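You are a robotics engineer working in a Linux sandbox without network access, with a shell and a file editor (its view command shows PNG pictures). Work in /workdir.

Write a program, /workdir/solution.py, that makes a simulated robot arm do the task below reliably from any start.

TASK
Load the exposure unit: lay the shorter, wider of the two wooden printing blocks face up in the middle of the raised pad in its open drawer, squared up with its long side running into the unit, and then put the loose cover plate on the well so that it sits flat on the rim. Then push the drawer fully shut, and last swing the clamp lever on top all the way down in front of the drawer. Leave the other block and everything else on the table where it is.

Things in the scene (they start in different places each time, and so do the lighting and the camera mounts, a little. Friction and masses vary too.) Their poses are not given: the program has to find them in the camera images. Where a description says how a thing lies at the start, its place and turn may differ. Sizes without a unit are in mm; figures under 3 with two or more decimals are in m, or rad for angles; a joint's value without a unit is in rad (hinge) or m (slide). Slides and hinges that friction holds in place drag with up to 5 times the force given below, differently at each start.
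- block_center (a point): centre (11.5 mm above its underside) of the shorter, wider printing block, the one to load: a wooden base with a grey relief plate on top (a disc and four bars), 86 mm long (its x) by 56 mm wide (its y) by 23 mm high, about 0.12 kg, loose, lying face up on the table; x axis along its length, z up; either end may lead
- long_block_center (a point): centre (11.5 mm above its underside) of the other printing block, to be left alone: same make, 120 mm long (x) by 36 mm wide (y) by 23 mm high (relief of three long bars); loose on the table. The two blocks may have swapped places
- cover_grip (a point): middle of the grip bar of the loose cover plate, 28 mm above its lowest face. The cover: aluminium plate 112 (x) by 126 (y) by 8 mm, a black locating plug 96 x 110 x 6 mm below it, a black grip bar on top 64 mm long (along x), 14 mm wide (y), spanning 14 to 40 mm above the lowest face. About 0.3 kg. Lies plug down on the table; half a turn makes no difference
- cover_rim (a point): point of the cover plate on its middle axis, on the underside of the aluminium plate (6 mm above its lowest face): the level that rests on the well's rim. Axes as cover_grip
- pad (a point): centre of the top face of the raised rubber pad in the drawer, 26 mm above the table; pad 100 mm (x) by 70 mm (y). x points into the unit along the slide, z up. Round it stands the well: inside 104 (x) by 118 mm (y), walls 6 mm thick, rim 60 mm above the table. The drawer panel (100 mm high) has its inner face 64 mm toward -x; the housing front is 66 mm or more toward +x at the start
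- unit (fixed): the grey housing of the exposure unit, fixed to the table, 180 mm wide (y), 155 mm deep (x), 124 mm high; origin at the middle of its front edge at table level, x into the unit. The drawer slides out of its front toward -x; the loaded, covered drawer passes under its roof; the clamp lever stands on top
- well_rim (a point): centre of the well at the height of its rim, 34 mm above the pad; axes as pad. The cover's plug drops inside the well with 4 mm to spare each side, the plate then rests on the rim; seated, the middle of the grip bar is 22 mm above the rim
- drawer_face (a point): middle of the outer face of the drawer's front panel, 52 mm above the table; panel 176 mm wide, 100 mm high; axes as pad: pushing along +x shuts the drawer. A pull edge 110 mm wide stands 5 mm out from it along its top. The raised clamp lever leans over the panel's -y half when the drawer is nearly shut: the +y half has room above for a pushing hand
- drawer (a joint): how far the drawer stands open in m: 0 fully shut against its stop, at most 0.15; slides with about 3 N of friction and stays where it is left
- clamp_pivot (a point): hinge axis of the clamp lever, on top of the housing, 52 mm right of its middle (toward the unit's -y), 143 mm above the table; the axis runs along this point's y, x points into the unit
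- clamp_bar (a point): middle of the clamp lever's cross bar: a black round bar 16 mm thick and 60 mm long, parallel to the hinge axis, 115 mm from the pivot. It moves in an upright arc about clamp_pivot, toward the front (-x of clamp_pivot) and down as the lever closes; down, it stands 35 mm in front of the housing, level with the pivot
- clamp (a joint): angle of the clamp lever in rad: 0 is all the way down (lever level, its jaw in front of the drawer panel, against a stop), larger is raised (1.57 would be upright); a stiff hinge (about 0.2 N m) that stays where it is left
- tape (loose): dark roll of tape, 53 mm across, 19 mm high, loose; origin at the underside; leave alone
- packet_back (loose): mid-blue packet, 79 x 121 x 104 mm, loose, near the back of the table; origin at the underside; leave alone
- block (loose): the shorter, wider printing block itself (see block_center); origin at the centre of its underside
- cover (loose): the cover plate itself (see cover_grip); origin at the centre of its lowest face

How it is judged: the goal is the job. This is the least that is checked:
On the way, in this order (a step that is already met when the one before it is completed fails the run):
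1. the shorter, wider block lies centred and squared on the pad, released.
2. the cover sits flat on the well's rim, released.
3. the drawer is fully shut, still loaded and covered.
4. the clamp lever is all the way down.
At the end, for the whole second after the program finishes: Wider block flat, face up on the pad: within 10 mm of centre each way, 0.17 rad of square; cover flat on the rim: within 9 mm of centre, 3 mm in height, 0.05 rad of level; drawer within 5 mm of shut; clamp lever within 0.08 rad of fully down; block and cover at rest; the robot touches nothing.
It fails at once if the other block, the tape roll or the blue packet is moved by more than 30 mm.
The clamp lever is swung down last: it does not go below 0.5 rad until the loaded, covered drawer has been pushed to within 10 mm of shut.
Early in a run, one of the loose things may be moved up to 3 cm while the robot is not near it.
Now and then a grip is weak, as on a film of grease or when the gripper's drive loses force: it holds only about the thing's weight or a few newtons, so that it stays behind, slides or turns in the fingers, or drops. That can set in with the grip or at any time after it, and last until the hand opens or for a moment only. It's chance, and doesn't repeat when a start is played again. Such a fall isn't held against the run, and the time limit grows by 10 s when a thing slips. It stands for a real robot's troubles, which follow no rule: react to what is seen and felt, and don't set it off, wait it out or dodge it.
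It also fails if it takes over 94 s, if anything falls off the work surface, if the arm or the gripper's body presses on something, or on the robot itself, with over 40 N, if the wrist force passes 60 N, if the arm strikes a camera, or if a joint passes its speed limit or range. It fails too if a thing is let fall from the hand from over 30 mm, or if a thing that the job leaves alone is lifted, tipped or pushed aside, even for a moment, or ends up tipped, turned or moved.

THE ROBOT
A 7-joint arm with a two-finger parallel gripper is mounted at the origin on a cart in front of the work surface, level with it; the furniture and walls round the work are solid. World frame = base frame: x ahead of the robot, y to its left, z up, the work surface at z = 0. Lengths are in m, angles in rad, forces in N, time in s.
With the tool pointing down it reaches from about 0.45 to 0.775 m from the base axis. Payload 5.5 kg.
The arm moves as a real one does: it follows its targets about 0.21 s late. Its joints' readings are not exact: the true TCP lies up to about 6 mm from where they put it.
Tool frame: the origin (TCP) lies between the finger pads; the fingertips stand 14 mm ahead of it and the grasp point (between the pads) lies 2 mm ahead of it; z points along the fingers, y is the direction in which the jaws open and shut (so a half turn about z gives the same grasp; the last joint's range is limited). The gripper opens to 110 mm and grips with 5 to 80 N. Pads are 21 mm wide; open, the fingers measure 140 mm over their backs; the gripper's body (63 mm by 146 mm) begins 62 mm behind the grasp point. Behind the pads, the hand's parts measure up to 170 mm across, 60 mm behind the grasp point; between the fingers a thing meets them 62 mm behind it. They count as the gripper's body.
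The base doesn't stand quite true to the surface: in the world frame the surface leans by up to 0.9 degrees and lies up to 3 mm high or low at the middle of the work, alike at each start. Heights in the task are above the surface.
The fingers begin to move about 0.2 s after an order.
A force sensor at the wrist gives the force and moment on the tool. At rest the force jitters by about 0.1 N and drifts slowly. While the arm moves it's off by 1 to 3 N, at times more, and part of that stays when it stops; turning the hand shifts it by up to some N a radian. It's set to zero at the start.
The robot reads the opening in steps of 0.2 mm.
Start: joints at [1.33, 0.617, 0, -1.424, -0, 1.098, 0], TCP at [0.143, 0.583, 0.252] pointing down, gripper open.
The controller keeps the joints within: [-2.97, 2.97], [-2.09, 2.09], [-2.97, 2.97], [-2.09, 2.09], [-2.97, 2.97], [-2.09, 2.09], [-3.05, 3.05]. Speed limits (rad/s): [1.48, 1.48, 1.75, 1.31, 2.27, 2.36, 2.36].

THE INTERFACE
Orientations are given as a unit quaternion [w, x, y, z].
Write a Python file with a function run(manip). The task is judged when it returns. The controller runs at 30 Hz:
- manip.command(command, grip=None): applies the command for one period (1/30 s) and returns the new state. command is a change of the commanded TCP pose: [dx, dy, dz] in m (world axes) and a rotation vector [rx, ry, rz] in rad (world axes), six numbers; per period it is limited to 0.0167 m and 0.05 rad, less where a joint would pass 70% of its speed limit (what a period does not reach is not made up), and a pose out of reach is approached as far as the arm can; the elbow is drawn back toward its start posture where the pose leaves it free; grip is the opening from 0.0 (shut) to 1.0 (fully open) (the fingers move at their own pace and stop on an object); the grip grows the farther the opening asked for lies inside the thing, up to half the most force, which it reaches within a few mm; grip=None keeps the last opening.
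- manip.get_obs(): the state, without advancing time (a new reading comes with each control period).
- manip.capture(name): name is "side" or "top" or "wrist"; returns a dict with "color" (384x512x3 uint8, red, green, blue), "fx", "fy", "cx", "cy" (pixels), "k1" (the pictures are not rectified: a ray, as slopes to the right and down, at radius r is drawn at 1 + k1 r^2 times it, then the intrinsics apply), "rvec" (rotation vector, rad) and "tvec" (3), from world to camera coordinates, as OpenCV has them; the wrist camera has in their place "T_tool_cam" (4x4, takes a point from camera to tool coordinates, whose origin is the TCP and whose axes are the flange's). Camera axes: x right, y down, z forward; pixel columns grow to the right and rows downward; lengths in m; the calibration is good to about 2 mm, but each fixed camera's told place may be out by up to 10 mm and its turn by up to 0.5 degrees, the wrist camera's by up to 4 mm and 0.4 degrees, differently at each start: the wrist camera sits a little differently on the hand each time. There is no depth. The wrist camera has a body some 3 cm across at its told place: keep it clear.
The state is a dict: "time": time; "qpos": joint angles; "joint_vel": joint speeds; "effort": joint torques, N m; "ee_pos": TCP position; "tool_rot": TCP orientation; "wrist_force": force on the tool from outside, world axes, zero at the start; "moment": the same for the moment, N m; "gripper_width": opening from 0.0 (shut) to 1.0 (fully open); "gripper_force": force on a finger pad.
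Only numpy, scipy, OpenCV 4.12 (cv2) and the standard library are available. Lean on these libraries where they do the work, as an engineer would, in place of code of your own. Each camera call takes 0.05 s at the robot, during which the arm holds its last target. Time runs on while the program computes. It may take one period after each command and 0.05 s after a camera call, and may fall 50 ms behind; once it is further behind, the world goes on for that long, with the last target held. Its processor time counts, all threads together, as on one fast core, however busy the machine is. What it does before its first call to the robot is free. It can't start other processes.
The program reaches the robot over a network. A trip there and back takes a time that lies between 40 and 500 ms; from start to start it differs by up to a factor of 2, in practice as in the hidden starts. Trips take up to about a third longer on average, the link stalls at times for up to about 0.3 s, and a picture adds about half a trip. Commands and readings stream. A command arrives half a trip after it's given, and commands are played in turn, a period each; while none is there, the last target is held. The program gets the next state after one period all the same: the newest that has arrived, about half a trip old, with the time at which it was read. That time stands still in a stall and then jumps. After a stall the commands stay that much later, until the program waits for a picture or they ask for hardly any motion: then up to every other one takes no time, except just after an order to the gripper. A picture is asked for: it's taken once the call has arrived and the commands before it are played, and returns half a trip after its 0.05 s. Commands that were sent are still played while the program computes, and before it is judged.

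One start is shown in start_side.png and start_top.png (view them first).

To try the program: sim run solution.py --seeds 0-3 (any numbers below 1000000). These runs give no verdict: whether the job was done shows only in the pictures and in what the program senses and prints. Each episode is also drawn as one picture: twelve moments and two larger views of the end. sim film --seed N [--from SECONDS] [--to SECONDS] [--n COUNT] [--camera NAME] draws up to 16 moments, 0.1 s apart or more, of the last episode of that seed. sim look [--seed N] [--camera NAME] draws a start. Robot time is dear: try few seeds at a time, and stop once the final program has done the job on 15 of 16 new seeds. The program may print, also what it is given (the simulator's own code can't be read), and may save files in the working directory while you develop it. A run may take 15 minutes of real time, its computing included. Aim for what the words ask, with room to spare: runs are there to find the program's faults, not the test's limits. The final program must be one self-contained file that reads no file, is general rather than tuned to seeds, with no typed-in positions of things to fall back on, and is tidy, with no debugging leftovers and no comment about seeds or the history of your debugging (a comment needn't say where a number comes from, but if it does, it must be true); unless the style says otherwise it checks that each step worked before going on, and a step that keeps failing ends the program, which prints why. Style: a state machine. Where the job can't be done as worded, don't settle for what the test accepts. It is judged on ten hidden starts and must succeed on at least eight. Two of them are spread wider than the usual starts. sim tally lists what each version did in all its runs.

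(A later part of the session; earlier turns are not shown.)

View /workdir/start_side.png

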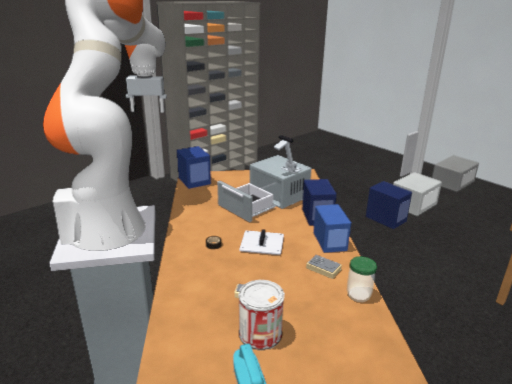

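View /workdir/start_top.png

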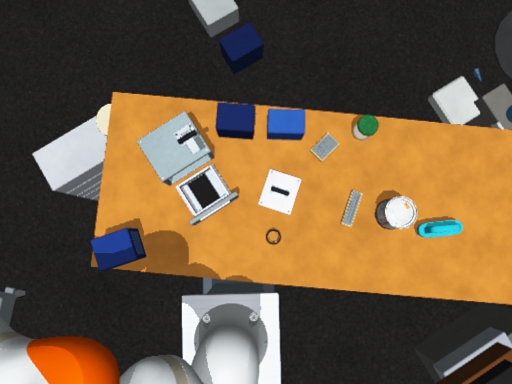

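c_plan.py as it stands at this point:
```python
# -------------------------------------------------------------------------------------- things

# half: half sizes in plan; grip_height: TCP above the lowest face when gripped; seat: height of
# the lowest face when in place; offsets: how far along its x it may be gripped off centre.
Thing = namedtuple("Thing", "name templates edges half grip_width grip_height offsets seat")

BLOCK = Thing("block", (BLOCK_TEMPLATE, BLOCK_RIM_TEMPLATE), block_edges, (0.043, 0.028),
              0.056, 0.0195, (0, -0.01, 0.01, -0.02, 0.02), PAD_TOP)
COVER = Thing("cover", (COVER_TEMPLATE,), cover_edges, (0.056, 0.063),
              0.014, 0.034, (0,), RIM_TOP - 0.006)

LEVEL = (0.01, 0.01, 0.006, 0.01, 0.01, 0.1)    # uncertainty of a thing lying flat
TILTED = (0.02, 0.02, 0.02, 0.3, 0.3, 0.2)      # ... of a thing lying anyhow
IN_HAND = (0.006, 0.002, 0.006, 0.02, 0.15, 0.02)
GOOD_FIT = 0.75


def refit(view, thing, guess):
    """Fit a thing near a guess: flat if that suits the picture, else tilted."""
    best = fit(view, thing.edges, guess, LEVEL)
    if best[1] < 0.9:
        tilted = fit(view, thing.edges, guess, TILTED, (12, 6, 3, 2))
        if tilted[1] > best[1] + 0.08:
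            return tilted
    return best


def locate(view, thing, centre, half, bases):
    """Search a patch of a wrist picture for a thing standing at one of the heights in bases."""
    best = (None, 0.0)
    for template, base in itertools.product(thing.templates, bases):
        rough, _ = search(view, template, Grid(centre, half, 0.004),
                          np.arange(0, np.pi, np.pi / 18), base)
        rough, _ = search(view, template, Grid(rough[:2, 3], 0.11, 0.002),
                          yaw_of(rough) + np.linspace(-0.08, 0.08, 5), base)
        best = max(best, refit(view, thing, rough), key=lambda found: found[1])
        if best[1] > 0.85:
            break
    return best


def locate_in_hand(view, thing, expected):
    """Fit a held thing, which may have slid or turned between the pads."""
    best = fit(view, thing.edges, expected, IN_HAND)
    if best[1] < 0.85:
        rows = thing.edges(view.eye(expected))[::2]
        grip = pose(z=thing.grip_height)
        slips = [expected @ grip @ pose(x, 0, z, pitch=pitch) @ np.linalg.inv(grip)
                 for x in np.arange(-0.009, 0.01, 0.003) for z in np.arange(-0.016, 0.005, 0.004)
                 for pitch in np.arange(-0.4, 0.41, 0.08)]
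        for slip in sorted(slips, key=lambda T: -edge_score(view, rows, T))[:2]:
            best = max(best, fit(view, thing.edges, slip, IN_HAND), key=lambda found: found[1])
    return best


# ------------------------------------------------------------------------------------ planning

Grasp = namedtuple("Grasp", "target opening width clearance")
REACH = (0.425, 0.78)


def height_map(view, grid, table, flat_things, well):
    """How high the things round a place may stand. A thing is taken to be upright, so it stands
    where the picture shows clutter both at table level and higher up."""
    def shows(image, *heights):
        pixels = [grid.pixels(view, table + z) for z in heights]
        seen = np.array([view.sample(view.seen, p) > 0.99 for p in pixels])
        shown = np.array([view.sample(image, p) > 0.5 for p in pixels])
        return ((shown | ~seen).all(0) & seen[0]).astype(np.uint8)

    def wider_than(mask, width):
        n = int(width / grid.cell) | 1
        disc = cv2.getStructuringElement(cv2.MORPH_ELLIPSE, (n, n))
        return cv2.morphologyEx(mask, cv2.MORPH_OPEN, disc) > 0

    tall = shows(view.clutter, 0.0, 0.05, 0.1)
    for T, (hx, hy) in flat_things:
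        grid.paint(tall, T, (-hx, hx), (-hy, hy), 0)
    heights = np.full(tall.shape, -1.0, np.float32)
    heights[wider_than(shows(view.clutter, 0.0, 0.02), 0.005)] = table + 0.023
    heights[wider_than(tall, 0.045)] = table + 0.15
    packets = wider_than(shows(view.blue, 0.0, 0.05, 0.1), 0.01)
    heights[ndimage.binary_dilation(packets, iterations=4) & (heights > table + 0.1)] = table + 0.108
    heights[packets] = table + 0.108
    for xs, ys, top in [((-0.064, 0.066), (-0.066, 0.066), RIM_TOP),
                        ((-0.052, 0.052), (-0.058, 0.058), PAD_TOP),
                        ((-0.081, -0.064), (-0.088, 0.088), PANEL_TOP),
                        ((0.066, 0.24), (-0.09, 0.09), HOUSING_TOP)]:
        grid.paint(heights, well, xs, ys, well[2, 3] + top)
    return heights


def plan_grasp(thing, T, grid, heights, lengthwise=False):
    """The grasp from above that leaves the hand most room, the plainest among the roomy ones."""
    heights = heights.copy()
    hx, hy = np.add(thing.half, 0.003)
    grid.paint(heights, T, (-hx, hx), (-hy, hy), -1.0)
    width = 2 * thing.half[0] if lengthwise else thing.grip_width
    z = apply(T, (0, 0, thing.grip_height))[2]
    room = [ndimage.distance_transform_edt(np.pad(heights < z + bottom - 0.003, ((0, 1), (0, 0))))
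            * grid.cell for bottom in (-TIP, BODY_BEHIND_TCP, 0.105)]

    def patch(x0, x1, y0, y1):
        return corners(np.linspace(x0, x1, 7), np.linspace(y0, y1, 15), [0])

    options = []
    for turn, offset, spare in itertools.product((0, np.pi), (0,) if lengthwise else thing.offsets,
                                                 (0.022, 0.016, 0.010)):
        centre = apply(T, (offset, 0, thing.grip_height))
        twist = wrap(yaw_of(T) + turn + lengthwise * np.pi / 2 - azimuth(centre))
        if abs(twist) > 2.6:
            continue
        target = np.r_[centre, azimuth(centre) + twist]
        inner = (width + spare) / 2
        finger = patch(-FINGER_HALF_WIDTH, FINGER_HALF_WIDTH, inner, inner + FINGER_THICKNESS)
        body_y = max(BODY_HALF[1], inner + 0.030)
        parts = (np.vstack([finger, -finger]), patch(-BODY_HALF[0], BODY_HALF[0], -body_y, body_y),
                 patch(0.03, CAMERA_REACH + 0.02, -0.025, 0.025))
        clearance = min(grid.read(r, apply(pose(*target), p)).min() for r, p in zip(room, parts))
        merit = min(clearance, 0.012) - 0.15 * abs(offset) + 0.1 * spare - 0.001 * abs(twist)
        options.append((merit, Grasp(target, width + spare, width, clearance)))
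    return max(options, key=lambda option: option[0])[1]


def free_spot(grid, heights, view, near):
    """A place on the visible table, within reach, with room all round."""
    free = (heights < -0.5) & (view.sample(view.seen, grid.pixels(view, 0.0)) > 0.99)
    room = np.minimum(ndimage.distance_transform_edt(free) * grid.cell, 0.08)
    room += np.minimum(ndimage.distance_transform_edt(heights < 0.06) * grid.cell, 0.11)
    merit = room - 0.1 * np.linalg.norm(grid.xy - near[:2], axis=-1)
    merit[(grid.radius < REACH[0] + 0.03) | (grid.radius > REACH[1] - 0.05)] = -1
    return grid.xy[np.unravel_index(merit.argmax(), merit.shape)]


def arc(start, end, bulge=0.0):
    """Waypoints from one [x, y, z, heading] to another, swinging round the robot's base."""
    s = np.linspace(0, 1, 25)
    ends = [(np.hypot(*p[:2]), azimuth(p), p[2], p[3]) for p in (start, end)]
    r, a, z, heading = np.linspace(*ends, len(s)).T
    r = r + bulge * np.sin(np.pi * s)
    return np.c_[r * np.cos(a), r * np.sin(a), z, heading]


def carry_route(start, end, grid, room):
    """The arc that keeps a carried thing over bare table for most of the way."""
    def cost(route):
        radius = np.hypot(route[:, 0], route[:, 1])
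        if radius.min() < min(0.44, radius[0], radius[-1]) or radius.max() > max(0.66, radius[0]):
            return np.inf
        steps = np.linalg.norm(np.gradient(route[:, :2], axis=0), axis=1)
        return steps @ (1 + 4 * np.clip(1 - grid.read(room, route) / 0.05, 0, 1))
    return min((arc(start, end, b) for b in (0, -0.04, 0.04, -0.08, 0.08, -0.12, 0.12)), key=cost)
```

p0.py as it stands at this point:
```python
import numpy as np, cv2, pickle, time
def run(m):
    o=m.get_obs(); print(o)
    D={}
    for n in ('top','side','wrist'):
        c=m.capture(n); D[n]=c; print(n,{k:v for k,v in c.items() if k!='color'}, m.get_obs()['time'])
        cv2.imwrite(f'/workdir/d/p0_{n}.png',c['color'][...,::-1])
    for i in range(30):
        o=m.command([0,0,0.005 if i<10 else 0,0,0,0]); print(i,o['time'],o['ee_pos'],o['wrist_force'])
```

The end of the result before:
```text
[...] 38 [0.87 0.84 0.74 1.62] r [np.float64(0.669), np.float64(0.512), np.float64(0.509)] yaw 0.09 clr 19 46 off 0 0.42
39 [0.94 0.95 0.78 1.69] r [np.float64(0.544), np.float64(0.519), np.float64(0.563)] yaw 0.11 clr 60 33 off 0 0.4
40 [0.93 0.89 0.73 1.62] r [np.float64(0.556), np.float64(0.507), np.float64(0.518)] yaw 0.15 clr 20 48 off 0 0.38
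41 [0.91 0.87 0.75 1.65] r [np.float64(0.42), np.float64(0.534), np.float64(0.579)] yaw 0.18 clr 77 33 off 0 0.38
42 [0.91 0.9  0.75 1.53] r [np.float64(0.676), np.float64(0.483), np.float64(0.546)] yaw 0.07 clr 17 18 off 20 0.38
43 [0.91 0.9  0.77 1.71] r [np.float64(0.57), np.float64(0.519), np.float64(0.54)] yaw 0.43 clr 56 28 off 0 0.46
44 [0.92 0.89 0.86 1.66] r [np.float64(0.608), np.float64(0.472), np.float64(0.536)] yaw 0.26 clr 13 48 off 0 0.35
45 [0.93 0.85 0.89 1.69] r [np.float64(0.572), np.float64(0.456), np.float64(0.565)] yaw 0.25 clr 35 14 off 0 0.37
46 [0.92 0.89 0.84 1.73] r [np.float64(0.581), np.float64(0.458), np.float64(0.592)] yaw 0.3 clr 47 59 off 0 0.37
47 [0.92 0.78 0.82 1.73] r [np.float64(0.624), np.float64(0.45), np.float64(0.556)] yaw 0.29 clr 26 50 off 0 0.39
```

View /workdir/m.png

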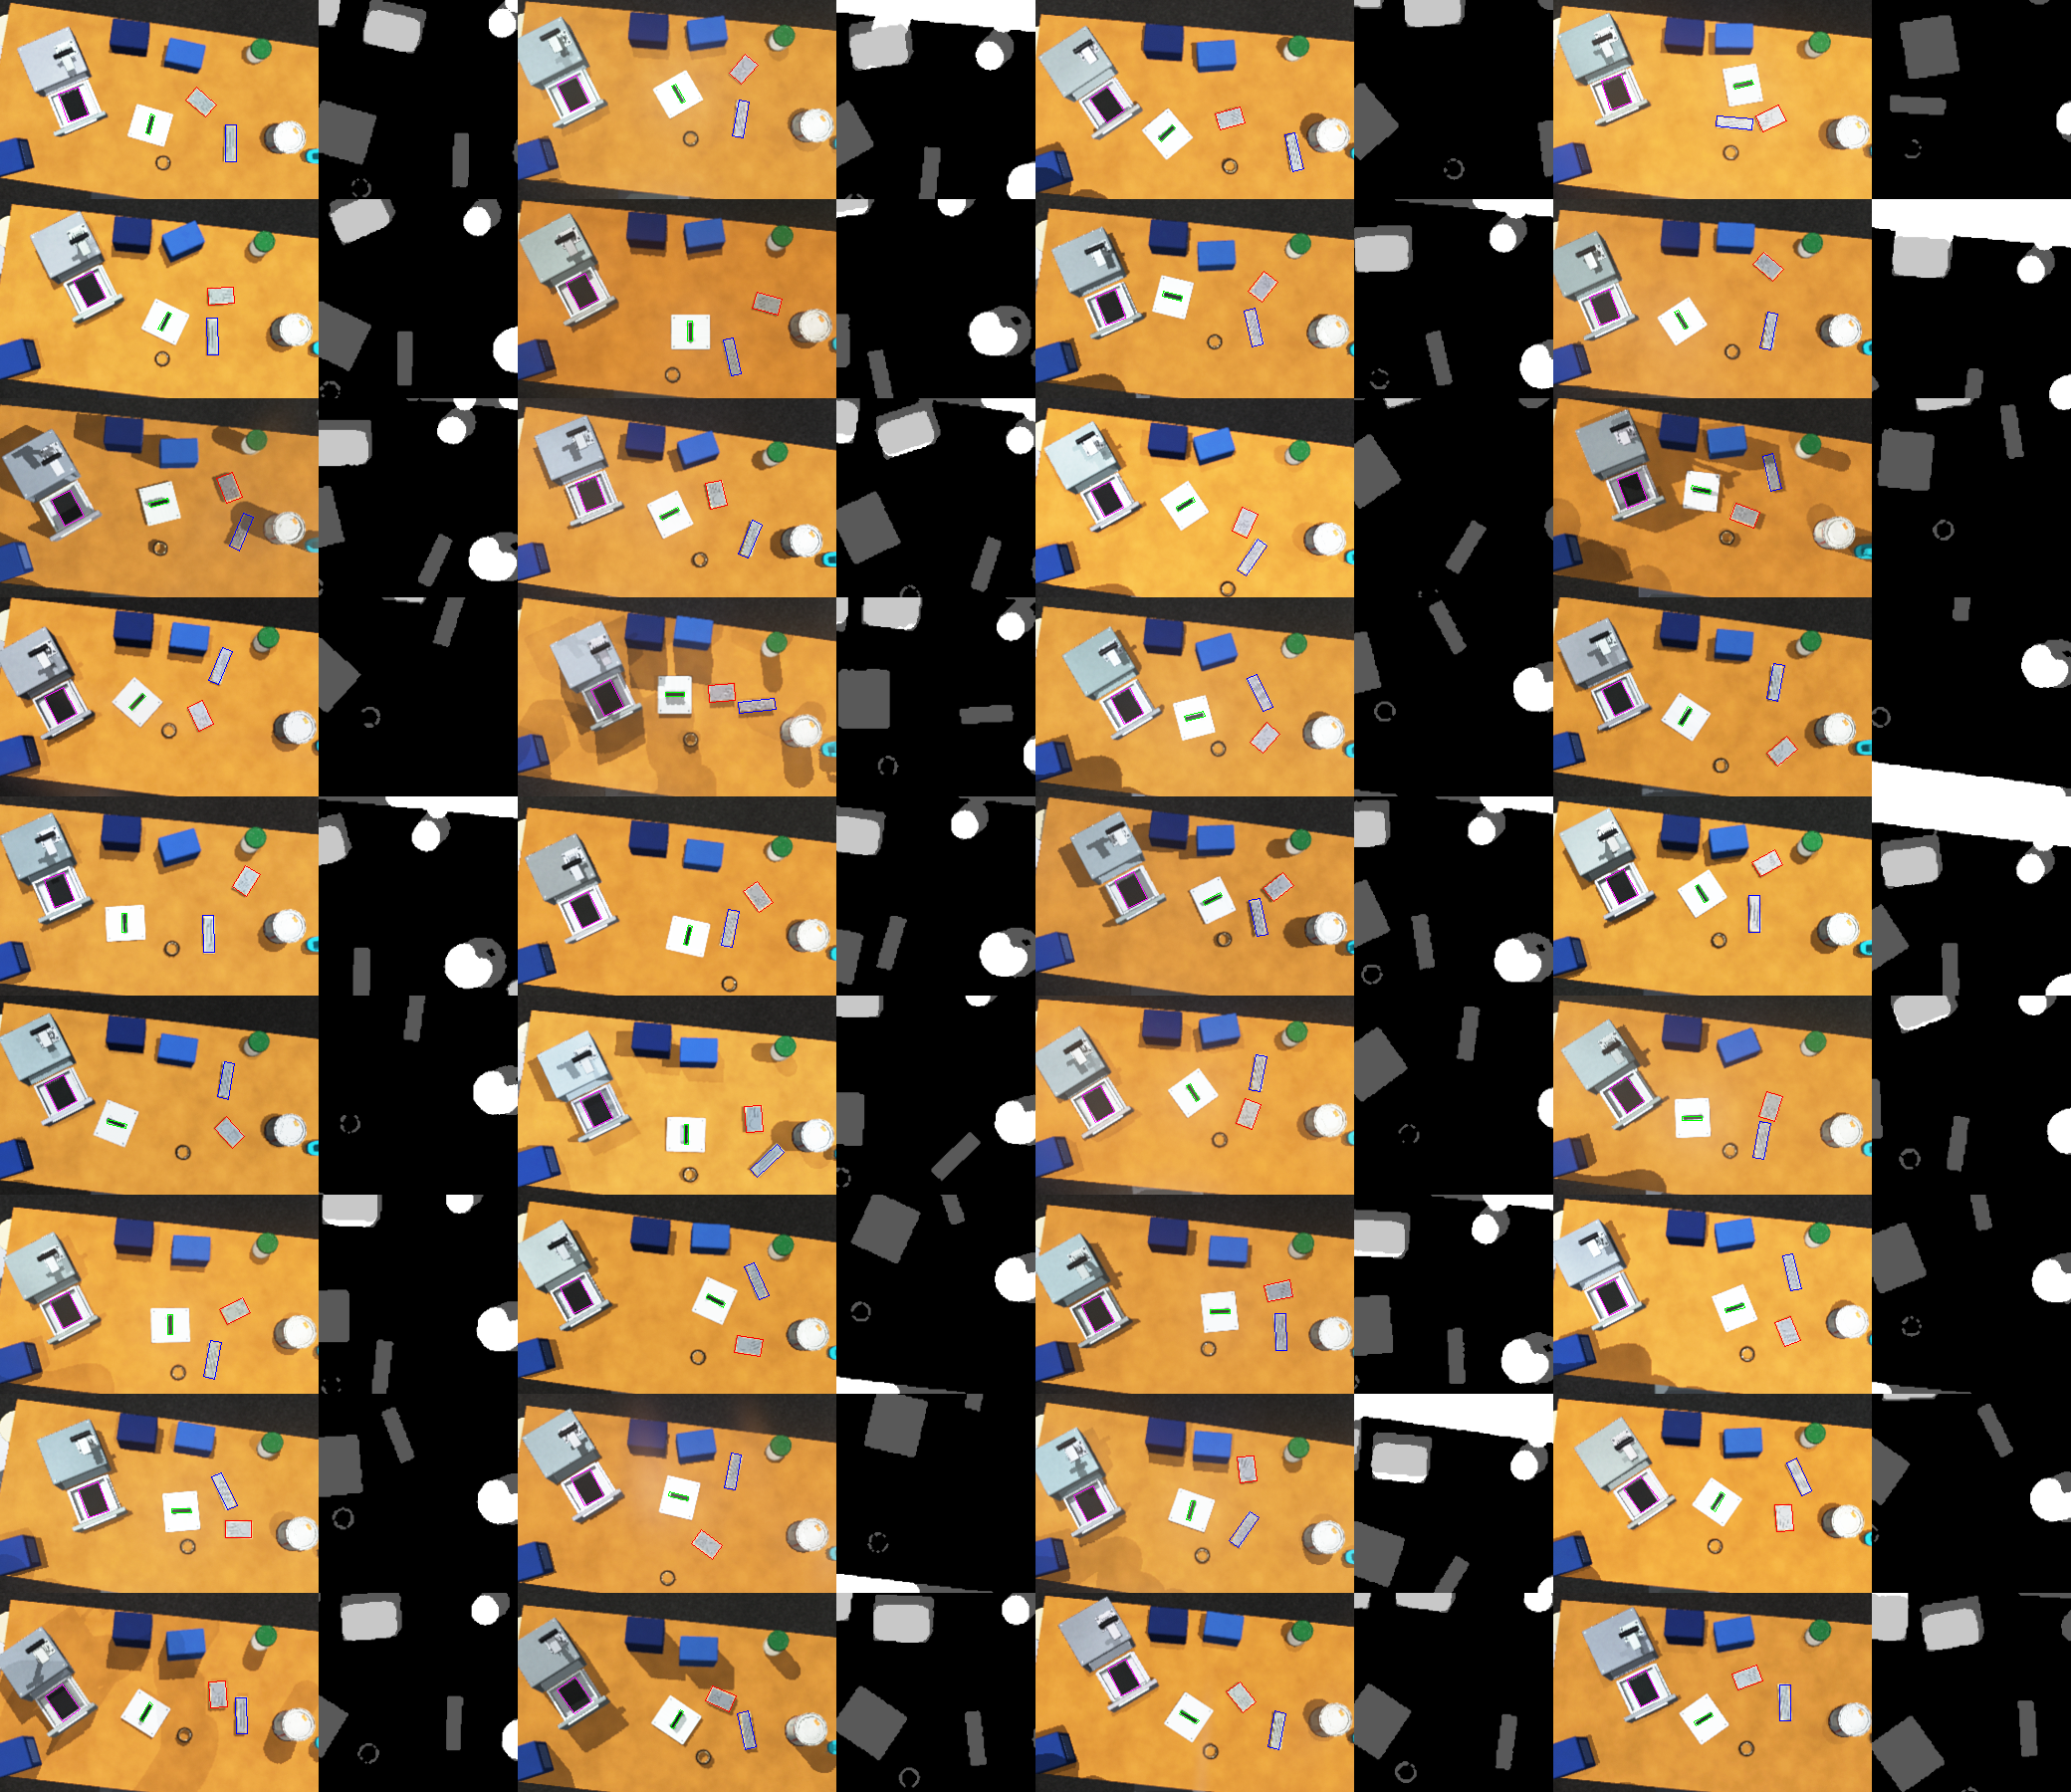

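```bash
cd /workdir; python3 - <<'E'
import re
s=open('c_plan.py').read()
a=s.index('def free_spot');b=s.index('def arc(')
s=s[:a]+s[b:]
s=s.replace(', lengthwise=False','').replace("    width = 2 * thing.half[0] if lengthwise else thing.grip_width\n","")
s=s.replace('''itertools.product((0, np.pi), (0,) if lengthwise else thing.offsets,
                                                 (0.022, 0.016, 0.010)):''','''itertools.product((0, np.pi), thing.offsets, (0.022, 0.016, 0.010)):''')
s=s.replace(" + lengthwise * np.pi / 2","").replace("(width + spare) / 2","(thing.grip_width + spare) / 2").replace("Grasp(target, width + spare, width, clearance)","Grasp(target, 2 * inner, clearance)").replace("target opening width clearance","target opening clearance")
open('c_plan.py','w').write(s)
E
cat > d_arm.py <<'E'
# ----------------------------------------------------------------------------------------- arm

PERIOD = 1 / 30
JOINT_SPEED = 0.58 * np.array([1.48, 1.48, 1.75, 1.31, 2.27, 2.36, 2.36])
JOINT_AXES = np.array([(0, 0, 1), (0, 1, 0), (0, 0, 1), (0, -1, 0), (0, 0, 1), (0, 1, 0), (0, 0, 1)])
LINKS = (0.36, 0.42, 0.0, 0.40, 0.0, 0.27, 0.0)
TURN_RADIUS = 0.35      # a turn counts as travel at this radius when pacing a path
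FAST, BRISK, CREEP = 0.45, 0.15, 0.015


def jacobian(q):
    R, p, axes, origins = np.eye(3), np.zeros(3), [], []
    for axis, angle, link in zip(JOINT_AXES, q, LINKS):
        axes.append(R @ axis)
        origins.append(p)
        R = R @ cv2.Rodrigues(axis * float(angle))[0]
        p = p + link * R[:, 2]
    return np.hstack([np.cross(axes, p - np.array(origins)), axes]).T


def twist_between(a, b):
    return np.r_[b[:3, 3] - a[:3, 3], cv2.Rodrigues(b[:3, :3] @ a[:3, :3].T)[0].ravel()]


class Arm:
    """Moves the hand, always pointing down, between targets [x, y, z, heading]."""

    def __init__(self, manip):
        self.manip = manip
        self.obs = manip.get_obs()
        self.commanded = self.tool
        self.mount_error = np.eye(4)

    @property
    def tool(self):
        T = np.eye(4)
        T[:3, :3] = Rotation.from_quat(np.roll(self.obs["tool_rot"], -1)).as_matrix()
        T[:3, 3] = self.obs["ee_pos"]
        return T

    @property
    def target(self):
        p = self.commanded[:3, 3]
        return np.r_[p, azimuth(p) + wrap(yaw_of(self.commanded) + np.pi - azimuth(p))]

    @property
    def opening(self):
        return self.obs["gripper_width"] * MAX_OPENING

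    @property
    def force(self):
        return np.array(self.obs["wrist_force"])

    def step(self, T):
        self.obs = self.manip.command(twist_between(self.commanded, T))
        self.commanded = T

    def pace(self, T):
        """The share of the step to T that the joints can make in one period."""
        q = self.obs["qpos"]
        q = q + np.linalg.pinv(jacobian(q), 0.02) @ twist_between(self.tool, self.commanded)
        rates = np.linalg.pinv(jacobian(q)) @ twist_between(self.commanded, T) / PERIOD
        return 1 / max(1.0, (abs(rates) / JOINT_SPEED).max())

    def follow(self, waypoints, speed, stop=None, lead=np.inf):
        """Command a path. The command waits when it is more than lead ahead of the arm.
        Returns False, with the command drawn back to the arm, as soon as stop() is true."""
        points = np.vstack([self.target, waypoints])
        lengths = np.linalg.norm(np.diff(points, axis=0) * (1, 1, 1, TURN_RADIUS), axis=1)
        marks = np.r_[0, np.cumsum(lengths + 1e-9)]

        def at(s):
            return hand_pose([np.interp(s, marks, column) for column in points.T])

        s, v, waited, acceleration = 0.0, 0.0, 0, 1.2
        while s < marks[-1]:
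            if (stop and stop()) or waited > 45:
                self.retreat_to(self.obs["ee_pos"])
                return False
            if np.linalg.norm(self.commanded[:3, 3] - self.obs["ee_pos"]) > lead:
                waited += 1
                self.step(self.commanded)
                continue
            v = min(speed, v + acceleration * PERIOD, np.sqrt(2 * acceleration * (marks[-1] - s)))
            v *= self.pace(at(s + v * PERIOD))
            s, waited = s + max(v, 0.003) * PERIOD, 0
            self.step(at(s))
        return True

    def retreat_to(self, position):
        while np.linalg.norm(gap := position - self.commanded[:3, 3]) > 1e-6:
            T = self.commanded.copy()
            T[:3, 3] += gap * min(1, 0.006 / np.linalg.norm(gap))
            self.step(T)

    def settle(self, within=0.0007, stop=None):
        """Wait for the arm to catch up. If it rests elsewhere with nothing in its way, part of
        the command was not reached, and the commanded pose is the one where it rests."""
        for tick in range(90):
            if stop and stop():
                self.retreat_to(self.obs["ee_pos"])
                return False
            error = twist_between(self.tool, self.commanded)
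            if np.linalg.norm(error * (1, 1, 1, 0.15, 0.15, 0.15)) < within:
                return True
            if tick > 33 and abs(self.obs["joint_vel"]).max() < 0.012:
                break
            self.step(self.commanded)
        self.commanded = self.tool
        return True

    def move(self, waypoints, speed=FAST, within=0.0007, stop=None, limit=18.0):
        """Travel a path and arrive. Returns False if a force or stop() cut it short."""
        waypoints = np.atleast_2d(waypoints)
        free = self.force

        def halt():
            return np.linalg.norm(self.force - free) > limit or bool(stop and stop())

        for path in (waypoints, waypoints[-1:]):
            if not (self.follow(path, speed, halt) and self.settle(within, halt)):
                return False
            if np.abs(self.target - waypoints[-1]).max() < 0.001:
                break
        return True

    def touch(self, waypoints, against, force, speed=CREEP, free=None):
        """Creep along a path until the force along `against` has grown by `force`.
        Returns whether it did."""
        free = self.force if free is None else free

        def felt():
            return (self.force - free) @ against > force

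        return not (self.follow(waypoints, speed, felt, lead=0.001 + 0.33 * speed)
                    and self.settle(stop=felt))

    def lift_to(self, z, within=0.02, stop=None):
        x, y, now, heading = self.target
        return z <= now or self.move([x, y, z, heading], 0.3, within, stop, limit=30.0)

    def order_opening(self, opening):
        self.obs = self.manip.command(np.zeros(6), opening / MAX_OPENING)

    def set_opening(self, opening):
        """Order an opening and wait until the fingers have reached it or stopped on something."""
        self.order_opening(opening)
        held = 0
        for _ in range(45):
            held = held + 1 if opening < self.opening and self.obs["gripper_force"] > 1 else 0
            if abs(self.opening - opening) < 0.0015 or held > 5:
                return
            self.step(self.commanded)

    def look(self):
        shot = self.manip.capture("wrist")
        self.obs = self.manip.get_obs()
        return self.wrist_view(shot)

    def wrist_view(self, shot):
        camera = self.tool @ self.mount_error @ shot["T_tool_cam"]
        return View(shot, camera, self.tool, self.opening)

    def calibrate(self, shot):
        """Correct the wrist camera's place from where it sees the open fingers."""
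        T, quality = fit(View(shot, shot["T_tool_cam"]), finger_edges, np.eye(4),
                         (0.004, 0.004, 0.004, 0, 0, 0), (12, 5, 2))
        if quality > 0.5:
            self.mount_error = np.linalg.inv(T)
        return quality > 0.5

    def look_from_top(self):
        shot = self.manip.capture("top")
        self.obs = self.manip.get_obs()
        return View(shot, np.linalg.inv(nudge(np.eye(4), np.r_[shot["tvec"], shot["rvec"]])))


E
cat > e_job.py <<'E'
# ------------------------------------------------------------------------------- state machine

UP = np.array([0.0, 0.0, 1.0])
TRAVEL_HEIGHT = 0.17    # TCP height at which the empty hand clears everything but the lever
CARRY_HEIGHT = 0.122    # height of a carried thing's lowest face: above panel and packets
LEVER_CLEAR = 0.295     # TCP height at which the fingers pass over the raised lever
PUSH_X = -(PANEL_THICKNESS + PULL_EDGE + FINGER_HALF_WIDTH)     # TCP against the shut drawer
MAX_FAILURES = 5


class GiveUp(Exception):
    pass


class Job:
    """Each state is a method that does its step, checks it, and returns the next state."""

    def __init__(self, manip):
        self.arm = Arm(manip)
        self.failures = Counter()
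        self.calibrated = False
        self.thing = BLOCK      # the thing being loaded
        self.place = {}         # last known pose of each loose thing
        self.well = None        # frame under the pad's centre
        self.unit = None        # frame at the housing's front edge
        self.table = None       # grid over the work area, and on it
        self.room = None        # ... the distance to the nearest thing
        self.grasp = None
        self.held = None        # pose of the held thing in the tool frame
        self.angle = None       # of the clamp lever
        self.stop_felt = False

    def run(self):
        state = self.survey
        try:
            while state:
                self.say(state.__name__)
                state = state()
            self.say("done")
        except GiveUp as reason:
            self.say(f"giving up: {reason}")

    def say(self, text):
        print(f"[{self.arm.obs['time']:5.1f} s] {text}")

    def retry(self, state, why):
        """Go on with a recovery state, unless the same trouble keeps coming back."""
        self.failures[why] += 1
        if self.failures[why] >= MAX_FAILURES:
            raise GiveUp(f"{why}, {MAX_FAILURES} times")
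        self.say(f"  {why}")
        return state

    # Places and routes

    @staticmethod
    def spot(frame, x, y, z):
        """Hand target at a point of the well's or the unit's frame, facing into the unit."""
        level = pose(*frame[:3, 3], yaw_of(frame))
        return np.r_[apply(level, (x, y, z)), yaw_of(frame)]

    def gate(self, z):
        """A place beside the drawer's front: ways in and out through it stay clear of the lever."""
        return self.spot(self.well, -0.045, -0.09, z)

    def travel(self, target, within=0.0007):
        """Take the empty hand to a target, at travel height or above."""
        self.arm.lift_to(TRAVEL_HEIGHT - 0.03)
        start, gate = self.arm.target, self.gate(TRAVEL_HEIGHT)
        if (azimuth(start) > azimuth(gate)) != (azimuth(target) > azimuth(gate)):
            route = np.vstack([arc(start, gate), arc(gate, target)])
        else:
            route = arc(start, target)
        return self.arm.move(route, within=within)

    def view_well(self):
        self.travel(self.spot(self.well, -0.052, 0.0, 0.165))
        return self.arm.look()

    def in_well(self, T, margin=0.0):
        return (abs(apply(np.linalg.inv(self.well), T[:3, 3])[:2]) < 0.06 + margin).all()

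    def misplacement(self):
        """The thing's offset (x, y, z), turn and tilt from where it belongs."""
        T = np.linalg.inv(self.well) @ self.place[self.thing.name]
        error = np.r_[T[:3, 3] - self.thing.seat * UP, wrap(yaw_of(T), np.pi), tilt_of(T)]
        self.say(f"  {self.thing.name} off by {np.round(error[:3] * 1000, 1)} mm, "
                 f"turn and tilt {np.round(error[3:], 3)} rad")
        return abs(error)

    def dropped(self):
        return self.arm.opening < self.thing.grip_width - 0.006

    # Finding things

    def survey(self):
        view = self.arm.look_from_top()
        grid = Grid((0.5, -0.05), 0.55, 0.006)
        near = (grid.radius > 0.33) & (grid.radius < 0.85) & (grid.xy[..., 0] > 0.2)
        half_turn = np.arange(0, np.pi, np.pi / 14)
        self.well, score = search(view, UNIT_TEMPLATE, grid, np.arange(-1.5, 1.6, 0.15), allowed=near)
        if score < 1.0:
            return self.retry(self.survey, "the drawer is not to be seen from the top")
        near &= np.linalg.norm(grid.xy - self.well[:2, 3], axis=-1) > 0.1
        for name, template in [("block", BLOCK_TEMPLATE), ("cover", COVER_TEMPLATE),
                               ("long block", LONG_BLOCK_TEMPLATE)]:
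            self.place[name], score = search(view, template, grid, half_turn, allowed=near)
            if score < 0.5:
                return self.retry(self.survey, f"the {name} is not to be seen from the top")
        self.table = grid
        bare = view.sample(view.clutter, grid.pixels(view, 0.02)) < 0.5
        self.room = ndimage.distance_transform_edt(bare) * grid.cell
        return self.measure_unit

    def measure_unit(self):
        self.arm.move(arc(self.arm.target, self.spot(self.well, -0.052, 0.0, 0.18)))
        view = self.arm.look()
        self.calibrated = self.arm.calibrate(view.shot)
        view = self.arm.wrist_view(view.shot)
        rough, _ = search(view, WELL_TEMPLATE, Grid(self.well[:2, 3], 0.13, 0.002),
                          yaw_of(self.well) + np.linspace(-0.15, 0.15, 7))
        well, quality = fit(view, well_edges, rough, LEVEL)
        if quality < GOOD_FIT:
            self.well = rough
            return self.retry(self.measure_unit, "the well's edges do not fit")
        self.well = well
        if not self.measure_housing(view):
            return self.retry(self.measure_unit, "the housing's front is not to be seen")
        return self.find

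    def measure_housing(self, view):
        gap, score = best_along(view, housing_edges, lambda x: self.well @ pose(x),
                                np.arange(0.05, 0.094, 0.0005))
        if score > 0.25:
            self.unit = self.well @ pose(gap)
        return score > 0.25

    def find(self):
        """Look at the thing from above, and choose the grasp."""
        thing, guess = self.thing, self.place[self.thing.name]
        self.arm.order_opening(MAX_OPENING)
        if self.in_well(guess, 0.03):
            view = self.view_well()
        else:
            heading = azimuth(guess[:3, 3])
            radius = np.clip(np.hypot(*guess[:2, 3]) - 0.04, REACH[0], REACH[1])
            self.travel([radius * np.cos(heading), radius * np.sin(heading), 0.21, heading], 0.002)
            view = self.arm.look()
        if not self.calibrated:
            self.calibrated = self.arm.calibrate(view.shot)
            view = self.arm.wrist_view(view.shot)
        bases = [0.0] + [self.well[2, 3] + thing.seat] * self.in_well(guess, 0.08)
        T, quality = locate(view, thing, guess[:2, 3], 0.2, bases)
        if quality < 0.6:
            return self.retry(self.search_table, f"the {thing.name} is not where it was expected")
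        self.place[thing.name] = T
        if self.in_well(T) and self.is_seated():
            return self.next_step()
        grid = Grid(T[:2, 3], 0.16, 0.002)
        flat = [(self.place["long block"], (0.07, 0.03)), (self.place["block"], (0.05, 0.035)),
                (self.place["cover"], (0.065, 0.07))]
        self.grasp = plan_grasp(thing, T, grid, height_map(view, grid, 0.0, flat, self.well))
        return self.pick

    def search_table(self):
        """Swing the arm aside and look for a lost thing from the top."""
        aside = azimuth(self.well[:3, 3]) + 0.6
        self.arm.lift_to(0.25)
        self.travel([0.48 * np.cos(aside), 0.48 * np.sin(aside), 0.25, aside], 0.02)
        grid = self.table
        self.place[self.thing.name], _ = search(
            self.arm.look_from_top(), self.thing.templates[0], grid, np.arange(0, np.pi, np.pi / 14),
            allowed=(grid.radius > 0.33) & (grid.radius < 0.85) & (grid.xy[..., 0] > 0.2))
        return self.find

    # Loading a thing

    def pick(self):
        arm, thing, grasp = self.arm, self.thing, self.grasp
        seen = self.place[thing.name]
        arm.order_opening(max(grasp.opening, 0.05))
        above, hover = grasp.target.copy(), grasp.target.copy()
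        above[2], hover[2] = max(0.15, hover[2] + 0.07), hover[2] + 0.055
        if not arm.move(np.vstack([arc(arm.target, above), hover])):
            return self.retry(self.find, f"bumped on the way to the {thing.name}")
        T, quality = refit(arm.look(), thing, seen)
        if quality < 0.5:
            return self.retry(self.find, f"the {thing.name} does not look the same from close by")
        target = np.r_[apply(T @ np.linalg.inv(seen), grasp.target[:3]),
                       grasp.target[3] + wrap(yaw_of(T) - yaw_of(seen))]
        if not arm.move([target + (0, 0, 0.035, 0), target], BRISK, 0.001, limit=9.0):
            return self.retry(self.find, f"bumped on the way down to the {thing.name}")
        if np.cos(yaw_of(T) - target[3]) < 0:
            T = T @ pose(yaw=np.pi)
        self.place[thing.name] = T
        arm.set_opening(0.0)
        if abs(arm.opening - thing.grip_width) > 0.005:
            arm.set_opening(grasp.opening)
            return self.retry(self.find, f"the fingers did not close on the {thing.name}")
        self.held = np.linalg.inv(arm.tool) @ T
        self.held[1, 3] = 0.0
        return self.lift

    def lift(self):
        arm, thing = self.arm, self.thing
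        if not arm.lift_to(self.carry_height(), 0.005, self.dropped):
            return self.lost()
        if not self.check_hold():
            return self.retry(self.put_back, f"the {thing.name} has slipped in the fingers")
        return self.carry

    def carry_height(self):
        return CARRY_HEIGHT + self.thing.grip_height

    def check_hold(self):
        """Measure how the thing sits in the hand; False if it is not fit to be placed."""
        view = self.arm.look()
        T, quality = locate_in_hand(view, self.thing, view.tool @ self.held)
        if quality < 0.5:
            return False
        self.held = np.linalg.inv(view.tool) @ T
        sag = self.held[2, 3] - self.thing.grip_height
        return tilt_of(T) < 0.12 and sag < 0.008

    def lost(self):
        """The thing has left the hand: look for it below."""
        T = self.arm.tool @ self.held
        self.place[self.thing.name] = pose(T[0, 3], T[1, 3], 0.0, yaw_of(T))
        self.arm.set_opening(self.grasp.opening)
        return self.retry(self.find, f"the {self.thing.name} has dropped out of the fingers")

    def carry(self):
        arm, z = self.arm, self.carry_height()
        over = self.seat_target()
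        over[2] = z
        if self.in_well(arm.tool):
            route = over
        else:
            gate, inside = self.gate(z), self.spot(self.well, -0.03, -0.02, z)
            gate[2] = inside[2] = z
            route = np.vstack([carry_route(arm.target, gate, self.table, self.room), inside, over])
        if not arm.move(route, 0.4, 0.002, self.dropped):
            return self.lost() if self.dropped() else self.retry(self.put_back, "bumped while carrying")
        if not self.check_hold():
            if self.dropped():
                return self.lost()
            self.say(f"  the {self.thing.name} has shifted in the fingers")
        return self.seat

    def seat_target(self):
        """The hand target that has the held thing centred, squared and just touching its seat."""
        thing = self.thing
        at_origin = hand_pose([0, 0, 0, 0]) @ self.held
        heading = yaw_of(self.well) - yaw_of(at_origin)
        offset = apply(pose(yaw=heading), at_origin[:3, 3])
        dip = thing.half[0] * abs(at_origin[2, 0])
        return np.r_[apply(self.well, (0, 0, thing.seat + dip)) - offset, heading]

    def lower_and_release(self, target):
        """Lower the held thing until it is felt to rest, and let go. False if it dropped first."""
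        arm = self.arm
        above = np.r_[target[:2], arm.target[2] - 0.01, target[3]]
        near = target + (0, 0, 0.010, 0)
        if arm.move([above, near], 0.2, 0.002, self.dropped, limit=10.0):
            arm.touch(target - (0, 0, 0.006, 0), UP, 4.5)
        if self.dropped():
            return False
        arm.set_opening(self.thing.grip_width + 0.014)
        return True

    def seat(self):
        if not self.lower_and_release(self.seat_target()):
            return self.lost()
        self.place[self.thing.name] = self.well @ pose(z=self.thing.seat)
        return self.check_seat

    def put_back(self):
        """Set a badly held thing down where it came from, to grip it afresh."""
        T = self.place[self.thing.name]
        target = np.r_[T[:2, 3], T[2, 3] + self.held[2, 3], self.grasp.target[3]]
        target[:2] = self.grasp.target[:2]
        over = np.r_[target[:2], self.carry_height(), target[3]]
        if not (self.arm.move(arc(self.arm.target, over), within=0.003, stop=self.dropped)
                and self.lower_and_release(target)):
            return self.lost()
        return self.find

    def check_seat(self):
        thing = self.thing
        self.arm.lift_to(0.135)
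        self.arm.order_opening(MAX_OPENING)
        view = self.view_well()
        T, quality = refit(view, thing, self.place[thing.name])
        if quality < 0.6:
            return self.retry(self.find, f"the {thing.name} is not seen in its place")
        self.place[thing.name] = T
        if thing is BLOCK:
            view.hide(T, corners((-0.044, 0.044), (-0.029, 0.029), (0, 0.023)))
            well, quality = fit(view, well_edges, self.well, LEVEL)
            if quality > GOOD_FIT:
                self.well = well
                self.measure_housing(view)
        if not self.is_seated():
            return self.retry(self.find, f"the {thing.name} does not lie right")
        return self.next_step()

    def is_seated(self):
        limits = {"block": (0.005, 0.005, 0.005, 0.08, 0.08), "cover": (0.006, 0.006, 0.0028, 0.1, 0.035)}
        return (self.misplacement() < limits[self.thing.name]).all()

    def next_step(self):
        if self.thing is COVER:
            return self.push_drawer
        self.thing = COVER
        return self.find

    # Closing the unit

    def push_drawer(self):
        """Push the panel's +y half with the side of the shut fingers, until the stop is felt."""
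        arm, y, z = self.arm, 0.04, 0.088
        arm.order_opening(0.0)
        start = self.spot(self.well, PUSH_X - PANEL_INNER - 0.012, y, z)
        above = np.r_[start[:2], 0.135, start[3]]
        if not (arm.move(above + (0, 0, max(0, arm.target[2] - 0.16), 0), within=0.01)
                and arm.move(start, 0.2, 0.003, limit=10.0)):
            arm.lift_to(TRAVEL_HEIGHT)
            return self.retry(self.push_drawer, "bumped on the way to the drawer's panel")
        free, back = arm.force, -self.unit[:3, 0]
        self.stop_felt = False
        if arm.move(self.spot(self.unit, PUSH_X - 0.007, y, z), 0.09, 0.003, limit=30.0):
            drag = np.clip((arm.force - free) @ back, 3.0, 16.0)
            self.stop_felt = arm.touch(self.spot(self.unit, PUSH_X + 0.008, y, z), back, drag + 9.0,
                                       free=free)
        self.say(f"  stop felt: {self.stop_felt}, "
                 f"{1000 * (PUSH_X - apply(np.linalg.inv(self.unit), arm.obs['ee_pos'])[0]):.1f} mm short")
        arm.move(arm.target + np.r_[0.012 * back, 0], BRISK, 0.005, limit=45.0)
        return self.check_drawer

    def view_lever(self):
        self.arm.lift_to(0.26, 0.03)
        self.arm.move(self.spot(self.unit, 0.0, -0.02, LEVER_CLEAR + 0.01))
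        return self.arm.look()

    def lever_angle(self, view, angles):
        return best_along(view, bar_edges, lambda a: self.unit @ pose(*bar_position(a)), angles)

    def check_drawer(self):
        view = self.view_lever()
        shut = self.unit @ pose(PANEL_INNER)
        gap, score = best_along(view, panel_edges, lambda d: shut @ pose(-d),
                                np.arange(-0.006, 0.15, 0.001))
        self.say(f"  drawer open by {1000 * gap:.0f} mm")
        if score < 0.3 or gap > (0.004 if self.stop_felt else 0.002):
            self.well = shut @ pose(-gap) if score >= 0.3 else self.well
            self.arm.move(self.spot(self.unit, PUSH_X - 0.02, 0.04, LEVER_CLEAR), within=0.01)
            return self.retry(self.push_drawer, "the drawer is not shut")
        self.angle, score = self.lever_angle(view, np.arange(0.5, 2.0, 0.01))
        self.say(f"  lever at {self.angle:.2f} rad")
        if score < 0.3:
            return self.retry(self.check_drawer, "the lever's bar is not to be seen")
        return self.swing_clamp

    def lever_contact(self, angle):
        """The hand target that has the fingertips' edge on the lever's back, just below its bar."""
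        along, normal = np.array([[-np.cos(angle), 0, np.sin(angle)], [np.sin(angle), 0, np.cos(angle)]])
        contact = PIVOT + (LEVER_LENGTH - 0.015) * along + 0.006 * normal
        return self.spot(self.unit, *(contact + (FINGER_HALF_WIDTH, 0, TIP)))

    def swing_clamp(self):
        arm = self.arm
        start = self.lever_contact(self.angle + 0.11)
        if not (arm.move(np.r_[start[:2], max(start[2] + 0.02, arm.target[2] - 0.01), start[3]], within=0.004)
                and arm.move(start, BRISK, 0.003, limit=10.0)):
            return self.retry(self.check_clamp, "bumped on the way behind the lever")
        free = arm.force
        swing = [self.lever_contact(a) for a in np.linspace(self.angle + 0.11, 0.09, 30)]
        self.stop_felt = False
        if arm.move(swing, 0.08, 0.003, limit=30.0):
            drag = np.clip((arm.force - free) @ UP, 2.0, 12.0)
            self.stop_felt = arm.touch(self.lever_contact(0.0) - (0, 0, 0.008, 0), UP, drag + 9.0, free=free)
        self.say(f"  stop felt: {self.stop_felt}, "
                 f"{1000 * (arm.obs['ee_pos'][2] - self.lever_contact(0.0)[2]):.1f} mm short")
        return self.check_clamp

    def check_clamp(self):
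        self.angle, score = self.lever_angle(self.view_lever(), np.arange(-0.1, 2.0, 0.01))
        self.say(f"  lever at {self.angle:.2f} rad")
        if score < 0.3:
            return self.retry(self.check_clamp, "the lever's bar is not to be seen")
        if self.angle > (0.07 if self.stop_felt else 0.03):
            return self.retry(self.swing_clamp, "the lever is not down")
        return None


def run(manip):
    Job(manip).run()
E
cat > z_dbg.py <<'E'


import pickle as _pk, time as _tm
_run=run
_REC=dict(log=[],shots=[],fits=[])
_fit=fit
def _pr(T): return np.r_[T[:3,3]*1000,np.degrees(Rotation.from_matrix(T[:3,:3]).as_euler('xyz'))].round(1).tolist()
def fit(view,model,start,sigma,radii=(7,3,2)):
    T,q=_fit(view,model,start,sigma,radii)
    _REC['fits'].append((len(_REC['shots'])-1,model.__name__,view.camera,start,T,q))
    print('      fit',len(_REC['shots'])-1,model.__name__,_pr(T),round(q,2));return T,q
_ba=best_along
def best_along(view,model,poses,values):
    v,s=_ba(view,model,poses,values);_REC['fits'].append((len(_REC['shots'])-1,model.__name__,view.camera,poses(v),poses(v),s))
    print('      along',len(_REC['shots'])-1,model.__name__,round(v,4),round(s,2));return v,s
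_pg=plan_grasp
def plan_grasp(thing,T,grid,h):
    g=_pg(thing,T,grid,h);_REC.setdefault('H',[]).append(h);print('      grasp',g.target.round(3),g.opening,round(g.clearance,3));return g
class _M:
    def __init__(s,m): s.m=m;s.job=None
    def get_obs(s): return s.m.get_obs()
    def command(s,c,g=None):
        o=s.m.command(c,g);_REC['log'].append((s.job.arm.commanded[:3,3]+c[:3],g,o));return o
    def capture(s,n):
        c=s.m.capture(n);_REC['shots'].append((n,c,s.m.get_obs()));return c
def run(manip):
    m=_M(manip);m.job=Job(m)
    try: m.job.run()
    finally:
        import os
        n=len([f for f in os.listdir('/workdir/d') if f.startswith('r')]);f='/workdir/d/r%d_%d.pk'%(n,os.getpid()%1000)
        _pk.dump(_REC,open(f,'wb'));print(f)
E
cat > mk.sh <<'E'
cat a_head.py b_vision.py c_plan.py d_arm.py e_job.py > solution.py; cat solution.py z_dbg.py > dev.py
E
cat > show.py <<'E'
import sys,pickle,cv2,numpy as np,solution as S
R=pickle.load(open(sys.argv[1],'rb'));sel=[int(a) for a in sys.argv[2:]] or range(len(R['shots']));ims=[];k=1 if len(sel)>4 else 2
for i in sel:
    n,c,o=R['shots'][i];im=cv2.resize(c['color'][...,::-1].copy(),None,fx=k,fy=k)
    last={f[1]:f for f in sorted((f for f in R['fits'] if f[0]==i),key=lambda f:f[5])}
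    for _,m,cam,s,T,q in last.values():
        v=S.View(c,cam)
        for p in v.project(S.apply(T,getattr(S,m)(v.eye(T))[:,:3])): cv2.circle(im,tuple(((p+.5)*k-.5).round().astype(int).tolist()),k-1,(0,255,0),-1)
    cv2.putText(im,f"{i} t={o['time']:.1f}",(5,15),0,.5,(0,255,255));ims.append(im)
w=4 if k==1 else 2
ims+=[ims[0]*0]*(-len(ims)%w)
cv2.imwrite('m.png',np.vstack([np.hstack(ims[i:i+w]) for i in range(0,len(ims),w)]))
E
sh mk.sh; sim run dev.py --seeds 0
```

```text
seed 0: stopped at 5.16 s: the program stopped with an error, or used up its computing time (5.16 s, 0.18 s of it while the program computed)
  peaks (forces smoothed over 0.04 s; joint_speed as a share of its limit): {'wrist_N': 2.54, 'joint_speed': 0.39}
  printed:
    Traceback (most recent call last):
      File "/workdir/dev.py", line 1108, in run
        try: m.job.run()
             ~~~~~~~~~^^
      File "/workdir/dev.py", line 721, in run
        state = state()
      File "/workdir/dev.py", line 835, in find
        bases = [0.0] + [self.well[2, 3] + thing.seat] * self.in_well(guess, 0.08)
                        ~~~~~~~~~~~~~~~~~~~~~~~~~~~~~~~^~~~~~~~~~~~~~~~~~~~~~~~~~~
    TypeError: can't multiply sequence by non-int of type 'numpy.bool'
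    [  0.0 s] survey
    [  0.1 s] measure_unit
          fit 1 finger_edges [1.2, -0.7, -0.8, 0.0, 0.0, 0.0] 0.8
          fit 1 well_edges [514.2, 212.8, 1.1, 0.1, -0.2, 22.4] 1.0
          along 1 housing_edges 0.0785 0.85
    [  2.7 s] find
    /workdir/d/r0_692.pk
seed 0 drawn, picture: /workdir/pics/film_3_0.png
1 run
```

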